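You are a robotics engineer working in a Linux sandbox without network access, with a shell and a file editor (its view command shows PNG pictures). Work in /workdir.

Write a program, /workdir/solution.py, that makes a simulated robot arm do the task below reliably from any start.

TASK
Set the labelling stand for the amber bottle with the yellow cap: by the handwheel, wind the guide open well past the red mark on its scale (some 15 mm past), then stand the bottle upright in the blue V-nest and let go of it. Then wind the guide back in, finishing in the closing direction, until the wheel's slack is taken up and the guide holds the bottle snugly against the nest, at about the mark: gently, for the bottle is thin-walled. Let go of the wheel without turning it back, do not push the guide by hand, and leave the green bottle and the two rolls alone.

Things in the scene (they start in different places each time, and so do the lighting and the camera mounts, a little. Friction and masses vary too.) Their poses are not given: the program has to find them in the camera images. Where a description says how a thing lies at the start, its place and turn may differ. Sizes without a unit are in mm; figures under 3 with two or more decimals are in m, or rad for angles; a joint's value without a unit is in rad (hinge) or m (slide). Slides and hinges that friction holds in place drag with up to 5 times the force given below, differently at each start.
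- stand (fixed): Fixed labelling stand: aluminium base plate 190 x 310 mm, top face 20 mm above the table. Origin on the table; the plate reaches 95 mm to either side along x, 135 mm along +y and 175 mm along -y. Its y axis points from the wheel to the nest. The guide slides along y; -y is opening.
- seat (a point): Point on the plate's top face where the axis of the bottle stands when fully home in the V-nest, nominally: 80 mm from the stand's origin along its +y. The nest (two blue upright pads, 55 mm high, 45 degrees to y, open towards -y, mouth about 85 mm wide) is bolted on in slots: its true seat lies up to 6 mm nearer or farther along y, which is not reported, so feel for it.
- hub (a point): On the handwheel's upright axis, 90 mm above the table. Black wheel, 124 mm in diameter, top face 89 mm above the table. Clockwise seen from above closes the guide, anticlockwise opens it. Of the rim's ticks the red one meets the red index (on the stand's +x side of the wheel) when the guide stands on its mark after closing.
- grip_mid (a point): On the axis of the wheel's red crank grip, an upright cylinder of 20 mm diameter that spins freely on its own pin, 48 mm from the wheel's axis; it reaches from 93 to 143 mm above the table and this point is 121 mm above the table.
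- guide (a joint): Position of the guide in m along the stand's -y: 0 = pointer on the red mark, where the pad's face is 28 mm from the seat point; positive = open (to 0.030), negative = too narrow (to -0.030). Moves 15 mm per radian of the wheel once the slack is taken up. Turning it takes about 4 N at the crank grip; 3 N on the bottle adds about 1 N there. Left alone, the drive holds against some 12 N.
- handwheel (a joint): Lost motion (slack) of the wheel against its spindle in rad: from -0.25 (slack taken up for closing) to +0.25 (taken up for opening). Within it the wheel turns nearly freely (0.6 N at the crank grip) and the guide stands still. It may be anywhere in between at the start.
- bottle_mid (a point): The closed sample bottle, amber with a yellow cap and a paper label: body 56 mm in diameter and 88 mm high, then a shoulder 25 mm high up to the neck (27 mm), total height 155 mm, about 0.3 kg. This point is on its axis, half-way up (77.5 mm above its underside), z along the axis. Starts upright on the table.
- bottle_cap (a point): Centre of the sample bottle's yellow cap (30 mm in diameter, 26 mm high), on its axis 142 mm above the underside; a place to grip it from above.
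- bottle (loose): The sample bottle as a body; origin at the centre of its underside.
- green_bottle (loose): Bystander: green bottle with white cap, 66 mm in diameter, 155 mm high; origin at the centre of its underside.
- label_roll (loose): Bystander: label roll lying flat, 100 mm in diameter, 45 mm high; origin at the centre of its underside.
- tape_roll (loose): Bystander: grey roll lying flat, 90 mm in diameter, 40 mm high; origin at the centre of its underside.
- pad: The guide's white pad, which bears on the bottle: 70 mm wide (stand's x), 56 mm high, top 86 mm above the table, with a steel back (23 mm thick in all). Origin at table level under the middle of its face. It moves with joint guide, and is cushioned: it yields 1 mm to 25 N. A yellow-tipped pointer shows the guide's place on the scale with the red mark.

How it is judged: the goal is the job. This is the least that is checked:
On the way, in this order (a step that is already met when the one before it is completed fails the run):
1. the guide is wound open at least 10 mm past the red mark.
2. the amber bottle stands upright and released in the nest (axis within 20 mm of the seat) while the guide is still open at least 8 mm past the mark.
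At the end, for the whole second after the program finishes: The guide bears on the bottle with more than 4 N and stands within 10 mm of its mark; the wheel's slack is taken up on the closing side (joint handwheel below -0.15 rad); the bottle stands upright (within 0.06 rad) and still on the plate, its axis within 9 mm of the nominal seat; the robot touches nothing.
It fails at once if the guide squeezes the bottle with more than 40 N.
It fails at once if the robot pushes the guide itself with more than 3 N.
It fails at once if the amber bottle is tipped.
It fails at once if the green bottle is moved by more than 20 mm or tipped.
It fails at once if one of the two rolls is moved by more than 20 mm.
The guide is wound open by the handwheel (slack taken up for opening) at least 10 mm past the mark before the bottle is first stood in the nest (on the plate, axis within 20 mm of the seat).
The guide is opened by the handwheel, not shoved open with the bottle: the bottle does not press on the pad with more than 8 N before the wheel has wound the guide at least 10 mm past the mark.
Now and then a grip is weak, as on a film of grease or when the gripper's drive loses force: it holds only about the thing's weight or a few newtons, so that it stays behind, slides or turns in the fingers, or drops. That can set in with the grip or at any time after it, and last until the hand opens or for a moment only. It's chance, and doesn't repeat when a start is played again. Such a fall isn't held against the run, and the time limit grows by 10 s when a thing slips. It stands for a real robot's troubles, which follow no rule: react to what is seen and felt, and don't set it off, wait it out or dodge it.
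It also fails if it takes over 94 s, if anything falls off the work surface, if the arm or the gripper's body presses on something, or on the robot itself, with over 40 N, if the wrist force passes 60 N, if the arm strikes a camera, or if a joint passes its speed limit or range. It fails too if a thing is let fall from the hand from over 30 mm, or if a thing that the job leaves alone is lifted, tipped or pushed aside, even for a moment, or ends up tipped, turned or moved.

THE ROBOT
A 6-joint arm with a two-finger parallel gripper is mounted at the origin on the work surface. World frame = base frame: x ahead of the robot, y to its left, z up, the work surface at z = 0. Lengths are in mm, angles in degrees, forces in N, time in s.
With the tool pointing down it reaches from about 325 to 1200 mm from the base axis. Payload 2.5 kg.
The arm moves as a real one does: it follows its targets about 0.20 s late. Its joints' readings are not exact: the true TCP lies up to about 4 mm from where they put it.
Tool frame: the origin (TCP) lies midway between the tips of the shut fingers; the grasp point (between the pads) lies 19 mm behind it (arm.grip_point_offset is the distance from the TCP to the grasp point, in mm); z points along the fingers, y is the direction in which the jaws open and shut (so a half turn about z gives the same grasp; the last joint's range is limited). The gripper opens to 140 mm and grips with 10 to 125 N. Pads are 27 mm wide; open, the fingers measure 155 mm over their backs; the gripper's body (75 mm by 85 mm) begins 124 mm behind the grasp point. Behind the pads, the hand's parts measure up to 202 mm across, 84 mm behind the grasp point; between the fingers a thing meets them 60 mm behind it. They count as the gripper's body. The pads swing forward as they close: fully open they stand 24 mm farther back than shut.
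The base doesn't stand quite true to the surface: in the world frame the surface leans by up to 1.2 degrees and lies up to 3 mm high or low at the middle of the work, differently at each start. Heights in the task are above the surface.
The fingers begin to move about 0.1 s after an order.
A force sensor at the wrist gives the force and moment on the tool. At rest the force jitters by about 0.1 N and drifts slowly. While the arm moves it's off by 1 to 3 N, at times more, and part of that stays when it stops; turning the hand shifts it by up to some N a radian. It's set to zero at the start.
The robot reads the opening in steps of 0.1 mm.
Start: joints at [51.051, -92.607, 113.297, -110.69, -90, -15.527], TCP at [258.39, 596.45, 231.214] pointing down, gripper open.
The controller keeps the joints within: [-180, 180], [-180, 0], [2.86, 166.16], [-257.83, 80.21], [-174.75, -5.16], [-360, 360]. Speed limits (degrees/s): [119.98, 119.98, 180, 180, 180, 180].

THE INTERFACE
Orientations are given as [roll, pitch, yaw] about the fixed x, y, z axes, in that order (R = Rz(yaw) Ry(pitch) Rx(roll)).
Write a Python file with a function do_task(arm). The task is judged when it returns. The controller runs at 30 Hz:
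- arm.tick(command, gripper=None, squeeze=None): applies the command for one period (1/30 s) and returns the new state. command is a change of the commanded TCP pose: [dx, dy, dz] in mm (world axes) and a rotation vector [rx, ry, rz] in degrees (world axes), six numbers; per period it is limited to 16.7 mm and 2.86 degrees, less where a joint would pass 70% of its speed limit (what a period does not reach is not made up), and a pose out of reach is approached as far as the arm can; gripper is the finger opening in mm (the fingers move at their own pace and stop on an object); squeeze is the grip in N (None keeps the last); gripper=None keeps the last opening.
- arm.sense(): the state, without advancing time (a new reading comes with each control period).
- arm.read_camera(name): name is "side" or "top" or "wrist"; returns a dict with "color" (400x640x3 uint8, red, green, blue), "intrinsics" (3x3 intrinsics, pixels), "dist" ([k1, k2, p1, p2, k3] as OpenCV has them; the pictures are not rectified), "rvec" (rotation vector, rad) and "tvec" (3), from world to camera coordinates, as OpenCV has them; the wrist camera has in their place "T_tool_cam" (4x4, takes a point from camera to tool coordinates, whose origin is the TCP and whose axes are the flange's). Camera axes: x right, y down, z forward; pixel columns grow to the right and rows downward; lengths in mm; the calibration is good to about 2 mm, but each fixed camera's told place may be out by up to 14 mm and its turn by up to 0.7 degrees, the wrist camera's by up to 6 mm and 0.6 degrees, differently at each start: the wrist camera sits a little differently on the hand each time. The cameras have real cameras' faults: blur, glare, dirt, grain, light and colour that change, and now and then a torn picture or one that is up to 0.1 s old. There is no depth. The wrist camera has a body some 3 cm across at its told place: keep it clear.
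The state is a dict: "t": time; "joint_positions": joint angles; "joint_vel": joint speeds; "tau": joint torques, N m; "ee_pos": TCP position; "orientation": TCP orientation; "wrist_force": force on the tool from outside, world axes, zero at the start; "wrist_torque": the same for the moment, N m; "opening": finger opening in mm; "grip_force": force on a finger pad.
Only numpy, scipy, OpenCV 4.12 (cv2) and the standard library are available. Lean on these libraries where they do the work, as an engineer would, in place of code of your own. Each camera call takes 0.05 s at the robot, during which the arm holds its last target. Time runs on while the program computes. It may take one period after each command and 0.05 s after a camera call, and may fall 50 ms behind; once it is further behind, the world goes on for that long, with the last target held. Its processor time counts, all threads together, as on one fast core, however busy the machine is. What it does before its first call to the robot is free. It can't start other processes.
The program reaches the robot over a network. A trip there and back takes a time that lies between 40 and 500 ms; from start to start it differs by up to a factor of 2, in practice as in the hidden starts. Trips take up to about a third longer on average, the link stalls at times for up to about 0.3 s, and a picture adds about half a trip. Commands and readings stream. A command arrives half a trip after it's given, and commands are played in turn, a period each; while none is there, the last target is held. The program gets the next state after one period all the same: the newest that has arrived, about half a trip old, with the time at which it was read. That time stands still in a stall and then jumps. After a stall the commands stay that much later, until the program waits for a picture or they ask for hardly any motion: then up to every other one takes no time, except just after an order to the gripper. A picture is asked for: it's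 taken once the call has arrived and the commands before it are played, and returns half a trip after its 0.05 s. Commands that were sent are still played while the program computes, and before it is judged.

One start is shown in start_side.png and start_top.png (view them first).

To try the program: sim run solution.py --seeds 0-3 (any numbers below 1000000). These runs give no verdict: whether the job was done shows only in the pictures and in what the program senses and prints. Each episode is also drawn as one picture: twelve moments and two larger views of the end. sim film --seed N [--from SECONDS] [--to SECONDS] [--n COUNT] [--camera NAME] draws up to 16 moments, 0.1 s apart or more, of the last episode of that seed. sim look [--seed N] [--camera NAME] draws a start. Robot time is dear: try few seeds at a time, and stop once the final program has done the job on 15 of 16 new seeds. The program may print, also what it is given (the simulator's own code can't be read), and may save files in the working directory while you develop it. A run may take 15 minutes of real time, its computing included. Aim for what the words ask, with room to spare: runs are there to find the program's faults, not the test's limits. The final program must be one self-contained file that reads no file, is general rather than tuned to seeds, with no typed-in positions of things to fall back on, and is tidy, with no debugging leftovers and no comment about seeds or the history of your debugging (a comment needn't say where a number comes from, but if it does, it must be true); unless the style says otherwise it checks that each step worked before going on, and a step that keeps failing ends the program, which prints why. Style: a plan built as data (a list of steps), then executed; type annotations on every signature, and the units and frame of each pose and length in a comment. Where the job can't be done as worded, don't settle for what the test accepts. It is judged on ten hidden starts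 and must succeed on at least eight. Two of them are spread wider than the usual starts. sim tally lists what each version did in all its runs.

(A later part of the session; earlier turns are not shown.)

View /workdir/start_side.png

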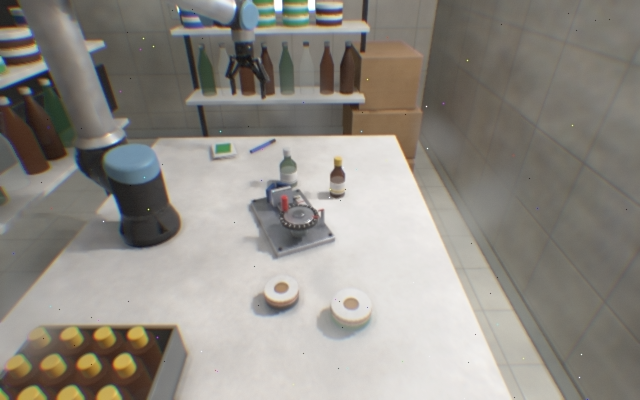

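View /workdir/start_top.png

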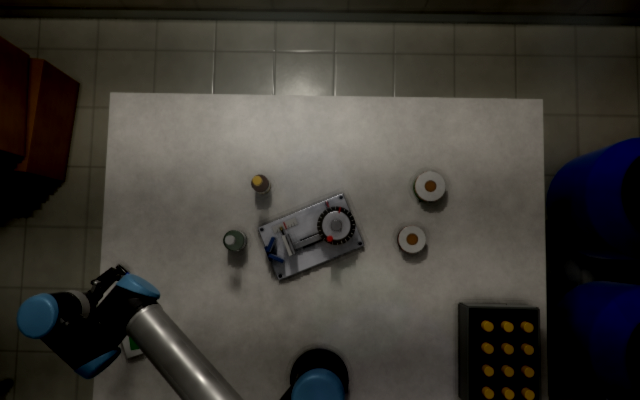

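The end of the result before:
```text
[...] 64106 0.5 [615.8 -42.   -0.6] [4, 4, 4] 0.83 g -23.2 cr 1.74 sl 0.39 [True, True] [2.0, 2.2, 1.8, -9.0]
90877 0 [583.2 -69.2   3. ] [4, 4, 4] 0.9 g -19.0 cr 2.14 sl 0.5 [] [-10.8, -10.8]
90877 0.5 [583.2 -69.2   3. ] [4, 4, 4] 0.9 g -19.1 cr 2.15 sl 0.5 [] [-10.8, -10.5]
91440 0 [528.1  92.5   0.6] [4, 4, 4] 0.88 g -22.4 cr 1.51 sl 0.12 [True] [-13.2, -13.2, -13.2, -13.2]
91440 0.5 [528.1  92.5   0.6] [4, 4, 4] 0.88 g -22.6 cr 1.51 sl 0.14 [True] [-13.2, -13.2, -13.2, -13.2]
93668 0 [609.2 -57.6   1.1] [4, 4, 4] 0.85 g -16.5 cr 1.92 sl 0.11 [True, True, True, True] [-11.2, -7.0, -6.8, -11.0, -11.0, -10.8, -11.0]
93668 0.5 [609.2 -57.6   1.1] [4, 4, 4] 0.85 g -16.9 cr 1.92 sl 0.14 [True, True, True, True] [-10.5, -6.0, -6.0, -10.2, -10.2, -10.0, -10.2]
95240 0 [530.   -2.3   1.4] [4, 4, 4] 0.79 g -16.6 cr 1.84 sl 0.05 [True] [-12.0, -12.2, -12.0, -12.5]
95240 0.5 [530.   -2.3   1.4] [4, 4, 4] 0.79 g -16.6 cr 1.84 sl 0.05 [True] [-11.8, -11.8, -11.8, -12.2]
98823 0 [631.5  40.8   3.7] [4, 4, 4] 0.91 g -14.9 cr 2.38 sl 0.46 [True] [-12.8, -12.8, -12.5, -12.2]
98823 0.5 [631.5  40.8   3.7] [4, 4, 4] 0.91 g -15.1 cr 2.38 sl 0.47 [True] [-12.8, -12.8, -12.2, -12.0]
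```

```bash
cd /workdir; md5sum solution.py; sim run solution.py --seeds 400-407 > r3.txt; grep -vE '^ +[0-9.]+ s  |printed|drawn' r3.txt
```

```text
a2b56f7dc9cd054fdef8ac072a35d64c  solution.py
seed 400: ran (63.33 s, 1.55 s of it while the program computed)
  peaks (forces smoothed over 0.04 s; joint_speed as a share of its limit): {'wrist_N': 10.31, 'joint_speed': 0.63}
      guide -14.2 mm past the mark, wheel 0.28 rad from the closing side of its slack
      guide +16.7 mm past the mark, wheel 0.50 rad from the closing side of its slack
      seat felt -4.1 mm from its nominal place
      about 13 N on the bottle
      guide +3.6 mm past the mark, wheel 0.01 rad from the closing side of its slack, bottle at (-0.6, 77.3) mm
    Done after 62.0 s
seed 401: ran (60.43 s, 1.52 s of it while the program computed)
  peaks (forces smoothed over 0.04 s; joint_speed as a share of its limit): {'wrist_N': 10.42, 'joint_speed': 0.61}
      guide -18.8 mm past the mark, wheel 0.15 rad from the closing side of its slack
      guide +16.1 mm past the mark, wheel 0.50 rad from the closing side of its slack
      seat felt +1.0 mm from its nominal place
      about 12 N on the bottle
      guide -1.8 mm past the mark, wheel 0.00 rad from the closing side of its slack, bottle at (-0.1, 82.5) mm
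    Done after 59.1 s
seed 402: ran (60.99 s, 1.57 s of it while the program computed)
  peaks (forces smoothed over 0.04 s; joint_speed as a share of its limit): {'wrist_N': 10.13, 'joint_speed': 0.59}
      guide -21.4 mm past the mark, wheel 0.31 rad from the closing side of its slack
      guide +15.4 mm past the mark, wheel 0.50 rad from the closing side of its slack
      not found
      seat felt -5.0 mm from its nominal place
      about 12 N on the bottle
      guide +4.9 mm past the mark, wheel 0.03 rad from the closing side of its slack, bottle at (0.0, 77.0) mm
    Done after 59.7 s
seed 403: ran (62.95 s, 1.57 s of it while the program computed)
  peaks (forces smoothed over 0.04 s; joint_speed as a share of its limit): {'wrist_N': 9.44, 'joint_speed': 0.53}
      guide -25.9 mm past the mark, wheel 0.13 rad from the closing side of its slack
      guide +15.3 mm past the mark, wheel 0.50 rad from the closing side of its slack
      seat felt -1.9 mm from its nominal place
      about 12 N on the bottle
      guide +1.7 mm past the mark, wheel 0.02 rad from the closing side of its slack, bottle at (0.4, 79.7) mm
    Done after 61.6 s
seed 404: ran (62.64 s, 1.69 s of it while the program computed)
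  peaks (forces smoothed over 0.04 s; joint_speed as a share of its limit): {'wrist_N': 9.35, 'joint_speed': 0.6}
      guide -24.9 mm past the mark, wheel 0.08 rad from the closing side of its slack
      guide +15.7 mm past the mark, wheel 0.50 rad from the closing side of its slack
      seat felt -1.2 mm from its nominal place
      about 12 N on the bottle
      guide +0.6 mm past the mark, wheel 0.03 rad from the closing side of its slack, bottle at (-0.4, 80.8) mm
    Done after 61.3 s
seed 405: ran (68.93 s, 1.68 s of it while the program computed)
  peaks (forces smoothed over 0.04 s; joint_speed as a share of its limit): {'wrist_N': 10.02, 'joint_speed': 0.64}
      guide -25.1 mm past the mark, wheel 0.03 rad from the closing side of its slack
      guide +16.3 mm past the mark, wheel 0.50 rad from the closing side of its slack
      failed: the bottle slides in the fingers
      seat felt +0.1 mm from its nominal place
      about 13 N on the bottle
      guide -1.3 mm past the mark, wheel 0.08 rad from the closing side of its slack, bottle at (-0.9, 82.3) mm
    Done after 67.6 s
seed 406: ran (62.89 s, 1.52 s of it while the program computed)
  peaks (forces smoothed over 0.04 s; joint_speed as a share of its limit): {'wrist_N': 8.55, 'joint_speed': 0.57}
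      guide -17.4 mm past the mark, wheel 0.25 rad from the closing side of its slack
      guide +15.2 mm past the mark, wheel 0.50 rad from the closing side of its slack
      seat felt +3.4 mm from its nominal place
      about 12 N on the bottle
      guide -4.6 mm past the mark, wheel 0.05 rad from the closing side of its slack, bottle at (1.5, 85.6) mm
    Done after 61.6 s
seed 407: ran (68.04 s, 1.59 s of it while the program computed)
  peaks (forces smoothed over 0.04 s; joint_speed as a share of its limit): {'wrist_N': 8.74, 'joint_speed': 0.57}
      guide -24.0 mm past the mark, wheel 0.26 rad from the closing side of its slack
      guide +15.3 mm past the mark, wheel 0.50 rad from the closing side of its slack
      failed: the bottle slides in the fingers
      seat felt -2.0 mm from its nominal place
      about 12 N on the bottle
      guide +1.7 mm past the mark, wheel 0.02 rad from the closing side of its slack, bottle at (0.9, 79.8) mm
    Done after 66.7 s
8 run
```

```bash
cd /workdir; sim run solution.py --seeds 408-415 > r4.txt; grep -vE '^ +[0-9.]+ s  |printed' r4.txt; grep drawn r3.txt
```

```text
seed 408: ran (59.05 s, 1.6 s of it while the program computed)
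  peaks (forces smoothed over 0.04 s; joint_speed as a share of its limit): {'wrist_N': 12.42, 'joint_speed': 0.62}
      guide -13.4 mm past the mark, wheel 0.24 rad from the closing side of its slack
      guide +15.4 mm past the mark, wheel 0.50 rad from the closing side of its slack
      seat felt +2.7 mm from its nominal place
      about 12 N on the bottle
      guide -4.1 mm past the mark, wheel 0.05 rad from the closing side of its slack, bottle at (0.5, 84.9) mm
    Done after 57.7 s
seed 409: ran (62.22 s, 1.55 s of it while the program computed)
  peaks (forces smoothed over 0.04 s; joint_speed as a share of its limit): {'wrist_N': 12.23, 'joint_speed': 0.56}
      guide -18.7 mm past the mark, wheel 0.50 rad from the closing side of its slack
      guide +15.4 mm past the mark, wheel 0.50 rad from the closing side of its slack
      not found
      seat felt -5.6 mm from its nominal place
      about 12 N on the bottle
      guide +4.4 mm past the mark, wheel 0.04 rad from the closing side of its slack, bottle at (1.4, 76.8) mm
    Done after 60.9 s
seed 410: ran (71.81 s, 1.55 s of it while the program computed)
  peaks (forces smoothed over 0.04 s; joint_speed as a share of its limit): {'wrist_N': 9.6, 'joint_speed': 0.63}
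      guide -16.2 mm past the mark, wheel 0.39 rad from the closing side of its slack
      guide +16.0 mm past the mark, wheel 0.50 rad from the closing side of its slack
      failed: the bottle slides in the fingers
      seat felt +2.9 mm from its nominal place
      about 13 N on the bottle
      guide -4.5 mm past the mark, wheel 0.06 rad from the closing side of its slack, bottle at (-1.8, 85.3) mm
    Done after 70.5 s
seed 411: ran (58.18 s, 1.62 s of it while the program computed)
  peaks (forces smoothed over 0.04 s; joint_speed as a share of its limit): {'wrist_N': 9.41, 'joint_speed': 0.65}
      guide -15.3 mm past the mark, wheel 0.13 rad from the closing side of its slack
      guide +17.0 mm past the mark, wheel 0.50 rad from the closing side of its slack
      seat felt -1.2 mm from its nominal place
      about 12 N on the bottle
      guide +0.7 mm past the mark, wheel 0.00 rad from the closing side of its slack, bottle at (-0.3, 80.7) mm
    Done after 56.9 s
seed 412: ran (61.78 s, 1.62 s of it while the program computed)
  peaks (forces smoothed over 0.04 s; joint_speed as a share of its limit): {'wrist_N': 9.76, 'joint_speed': 0.61}
      guide -15.4 mm past the mark, wheel 0.13 rad from the closing side of its slack
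      guide +16.6 mm past the mark, wheel 0.50 rad from the closing side of its slack
      seat felt +5.5 mm from its nominal place
      about 12 N on the bottle
      guide -6.2 mm past the mark, wheel 0.02 rad from the closing side of its slack, bottle at (-1.0, 87.9) mm
    Done after 60.5 s
seed 413: ran (60.85 s, 1.74 s of it while the program computed)
  peaks (forces smoothed over 0.04 s; joint_speed as a share of its limit): {'wrist_N': 8.4, 'joint_speed': 0.62}
      guide -20.5 mm past the mark, wheel 0.07 rad from the closing side of its slack
      guide +16.4 mm past the mark, wheel 0.50 rad from the closing side of its slack
      seat felt +4.1 mm from its nominal place
      about 12 N on the bottle
      guide -4.5 mm past the mark, wheel 0.03 rad from the closing side of its slack, bottle at (-0.4, 85.1) mm
    Done after 59.5 s
seed 414: ran (60.24 s, 1.53 s of it while the program computed)
  peaks (forces smoothed over 0.04 s; joint_speed as a share of its limit): {'wrist_N': 8.21, 'joint_speed': 0.65}
      guide -19.0 mm past the mark, wheel 0.25 rad from the closing side of its slack
      guide +15.1 mm past the mark, wheel 0.50 rad from the closing side of its slack
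      seat felt +7.7 mm from its nominal place
      about 13 N on the bottle
      guide -7.8 mm past the mark, wheel 0.08 rad from the closing side of its slack, bottle at (-0.6, 90.4) mm
    Done after 58.9 s
seed 415: ran (60.68 s, 1.64 s of it while the program computed)
  peaks (forces smoothed over 0.04 s; joint_speed as a share of its limit): {'wrist_N': 8.21, 'joint_speed': 0.59}
      guide -13.4 mm past the mark, wheel 0.31 rad from the closing side of its slack
      guide +16.1 mm past the mark, wheel 0.50 rad from the closing side of its slack
      seat felt +5.5 mm from its nominal place
      about 11 N on the bottle
      guide -5.6 mm past the mark, wheel 0.03 rad from the closing side of its slack, bottle at (0.0, 87.0) mm
    Done after 59.4 s
seed 408 drawn, picture: /workdir/pics/film_47_408.png
seed 409 drawn, picture: /workdir/pics/film_47_409.png
seed 410 drawn, picture: /workdir/pics/film_47_410.png
seed 411 drawn, picture: /workdir/pics/film_47_411.png
seed 412 drawn, picture: /workdir/pics/film_47_412.png
seed 413 drawn, picture: /workdir/pics/film_47_413.png
seed 414 drawn, picture: /workdir/pics/film_47_414.png
seed 415 drawn, picture: /workdir/pics/film_47_415.png
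8 run
seed 400 drawn, picture: /workdir/pics/film_39_400.png
seed 401 drawn, picture: /workdir/pics/film_39_401.png
seed 402 drawn, picture: /workdir/pics/film_39_402.png
seed 403 drawn, picture: /workdir/pics/film_39_403.png
seed 404 drawn, picture: /workdir/pics/film_39_404.png
seed 405 drawn, picture: /workdir/pics/film_39_405.png
seed 406 drawn, picture: /workdir/pics/film_39_406.png
seed 407 drawn, picture: /workdir/pics/film_39_407.png
```

View /workdir/pics/film_47_414.png

```bash
cd /workdir; python3 -c "
import cv2,numpy as np
F=[f'pics/film_{39 if s<408 else 47}_{s}.png' for s in range(400,416)]
I=[cv2.resize(cv2.imread(f)[675:],(900,338)) for f in F]
cv2.imwrite('m.png',np.vstack([np.hstack(I[i:i+2]) for i in range(0,16,2)])[:1352]);cv2.imwrite('m2.png',np.vstack([np.hstack(I[i:i+2]) for i in range(8,16,2)]))"; sim tally; md5sum solution.py; grep -B1 -h failed r3.txt r4.txt; grep -niE 'seed|debug|open\(' solution.py
```

View /workdir/m.png

View /workdir/m2.png

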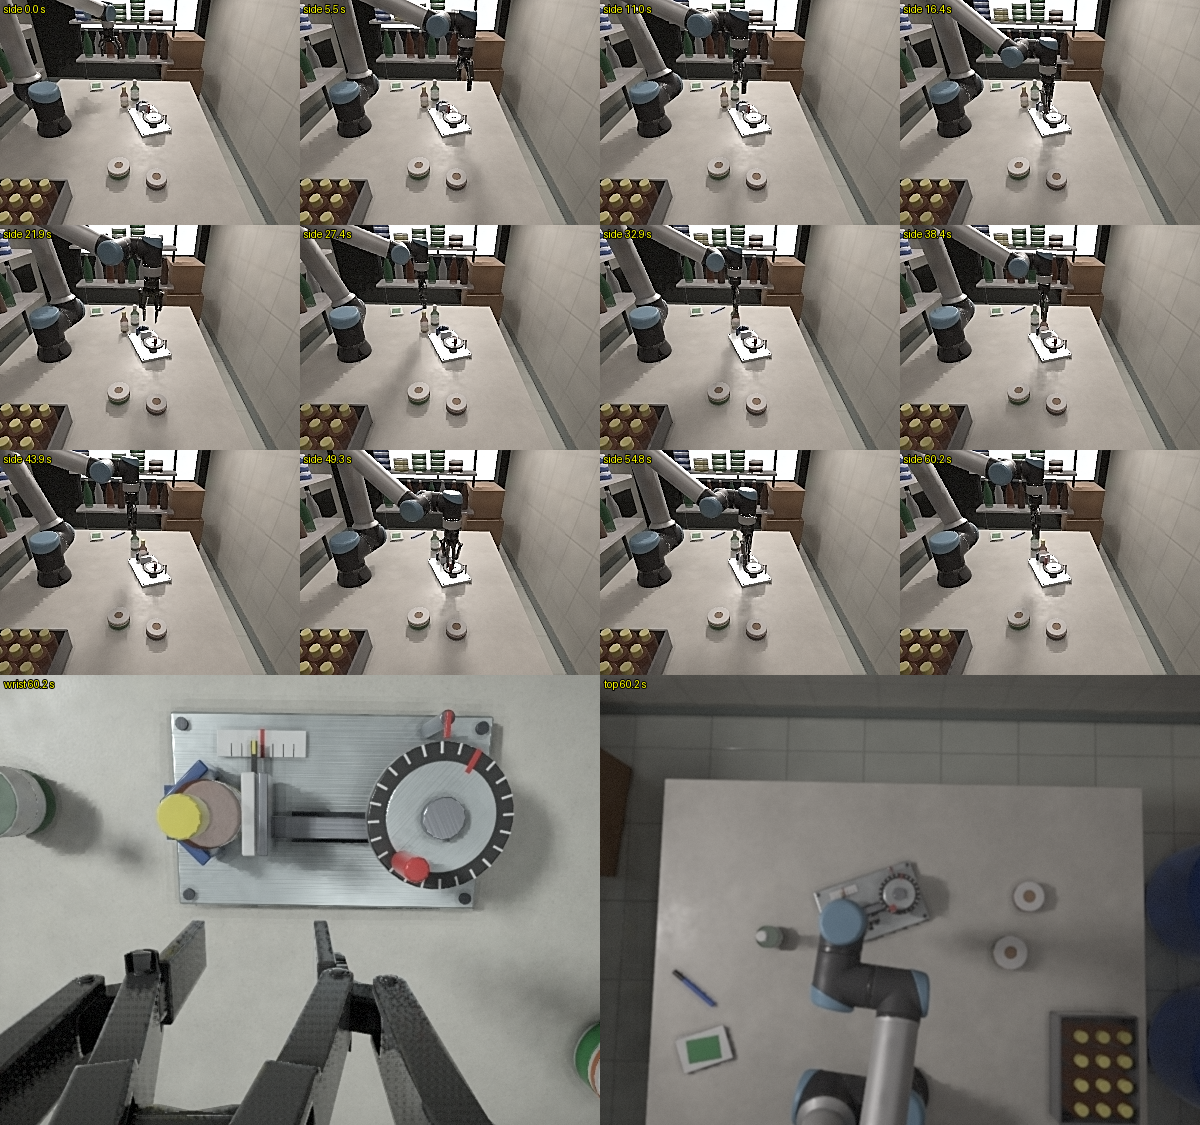

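```text
version 1, ex1.py: 1 runs, on seeds 0; peak wrist force 0 N, highest fall 0 mm, largest shift of a thing to be left alone 0 mm
version 2, dev.py: 2 runs, on seeds 0-1; peak wrist force 10 N, highest fall 0 mm, largest shift of a thing to be left alone 0 mm
version 3, dev.py: 4 runs, on seeds 2-5; peak wrist force 9 N, highest fall 0 mm, largest shift of a thing to be left alone 0 mm
version 4, dev.py: 4 runs, on seeds 123-126; peak wrist force 11 N, highest fall 0 mm, largest shift of a thing to be left alone 0 mm
version 5, dev.py: 1 runs, on seeds 130; peak wrist force 13 N, highest fall 0 mm, largest shift of a thing to be left alone 0 mm
version 6, dev.py: 2 runs, on seeds 132-133; peak wrist force 10 N, highest fall 36 mm, largest shift of a thing to be left alone 0 mm
version 7, solution.py: 6 runs, on seeds 200-205; peak wrist force 11 N, highest fall 0 mm, largest shift of a thing to be left alone 0 mm
version 8, dev.py: 2 runs, on seeds 204-205; peak wrist force 2 N, highest fall 0 mm, largest shift of a thing to be left alone 0 mm
version 9, solution.py: 8 runs, on seeds 300-307; peak wrist force 10 N, highest fall 0 mm, largest shift of a thing to be left alone 0 mm
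version 10, dev.py: 1 runs, on seeds 306; peak wrist force 2 N, highest fall 0 mm, largest shift of a thing to be left alone 0 mm
version 11, solution.py as it stands: 16 runs, on seeds 400-415; peak wrist force 12 N, highest fall 0 mm, largest shift of a thing to be left alone 0 mm
a2b56f7dc9cd054fdef8ac072a35d64c  solution.py
     29.9 s  pick it up
      failed: the bottle slides in the fingers
--
     29.8 s  pick it up
      failed: the bottle slides in the fingers
--
     30.2 s  pick it up
      failed: the bottle slides in the fingers
772:def check_guide_open(job: Job) -> None:
```

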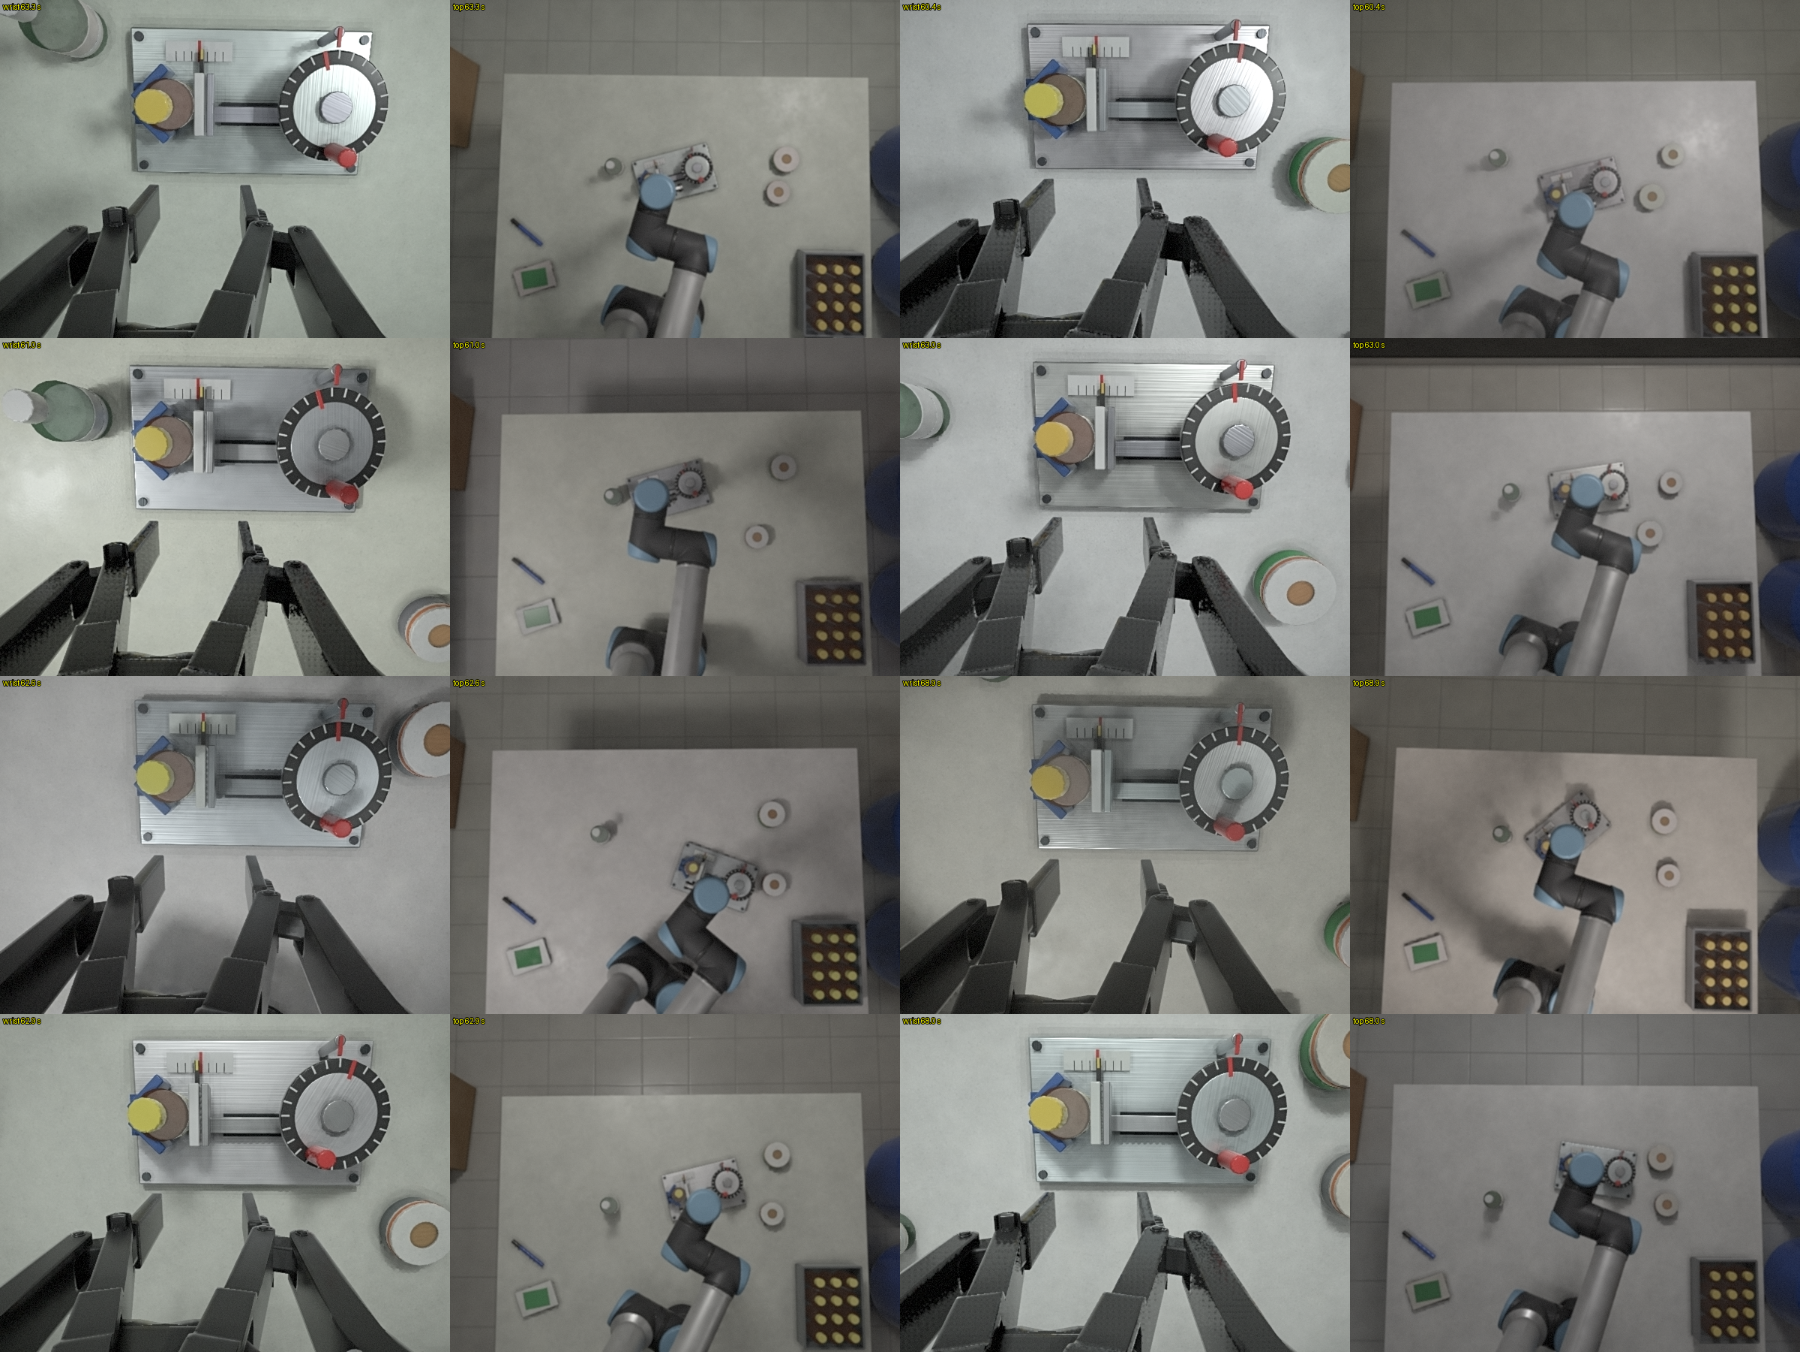

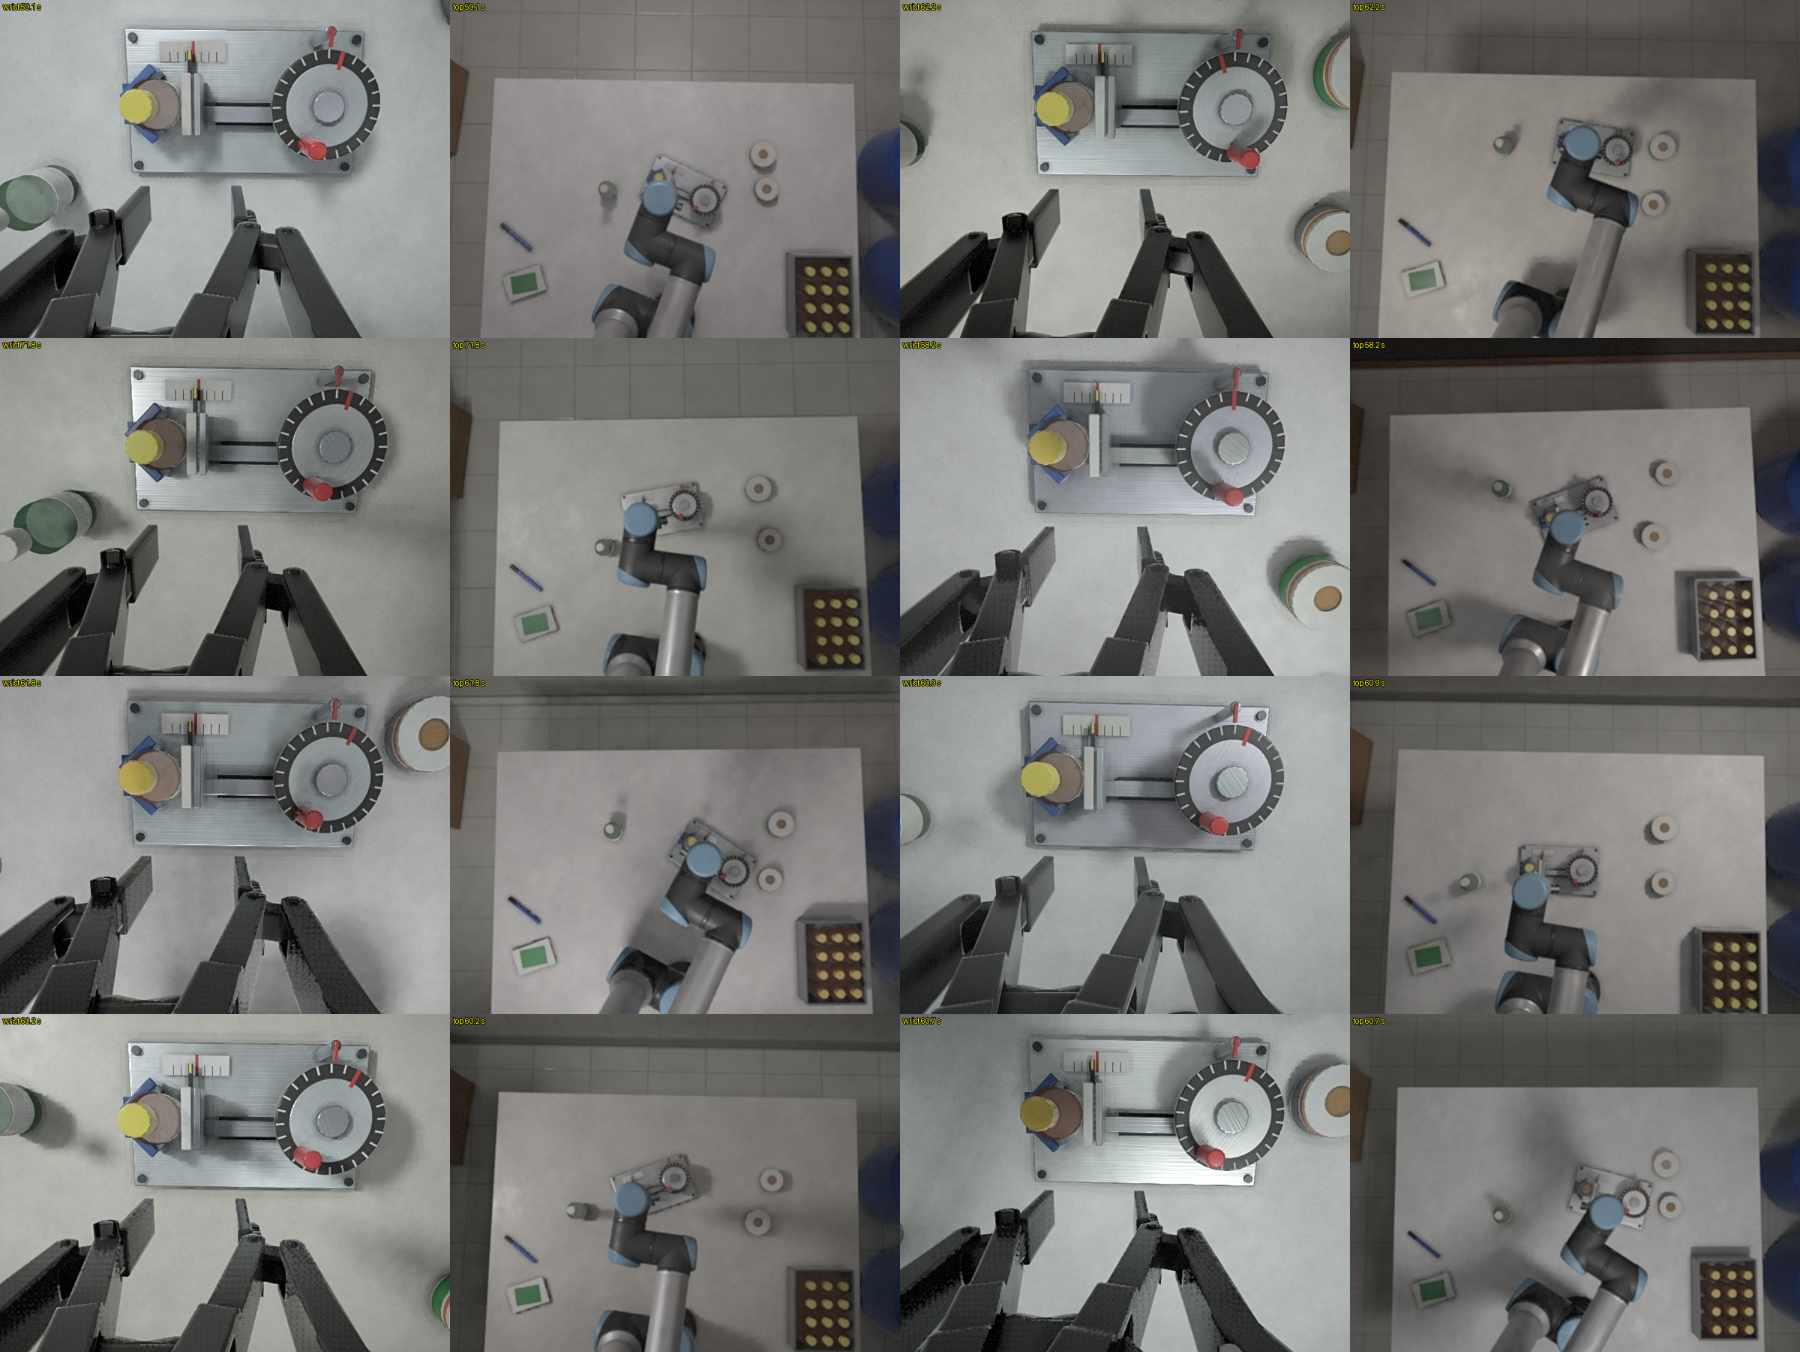

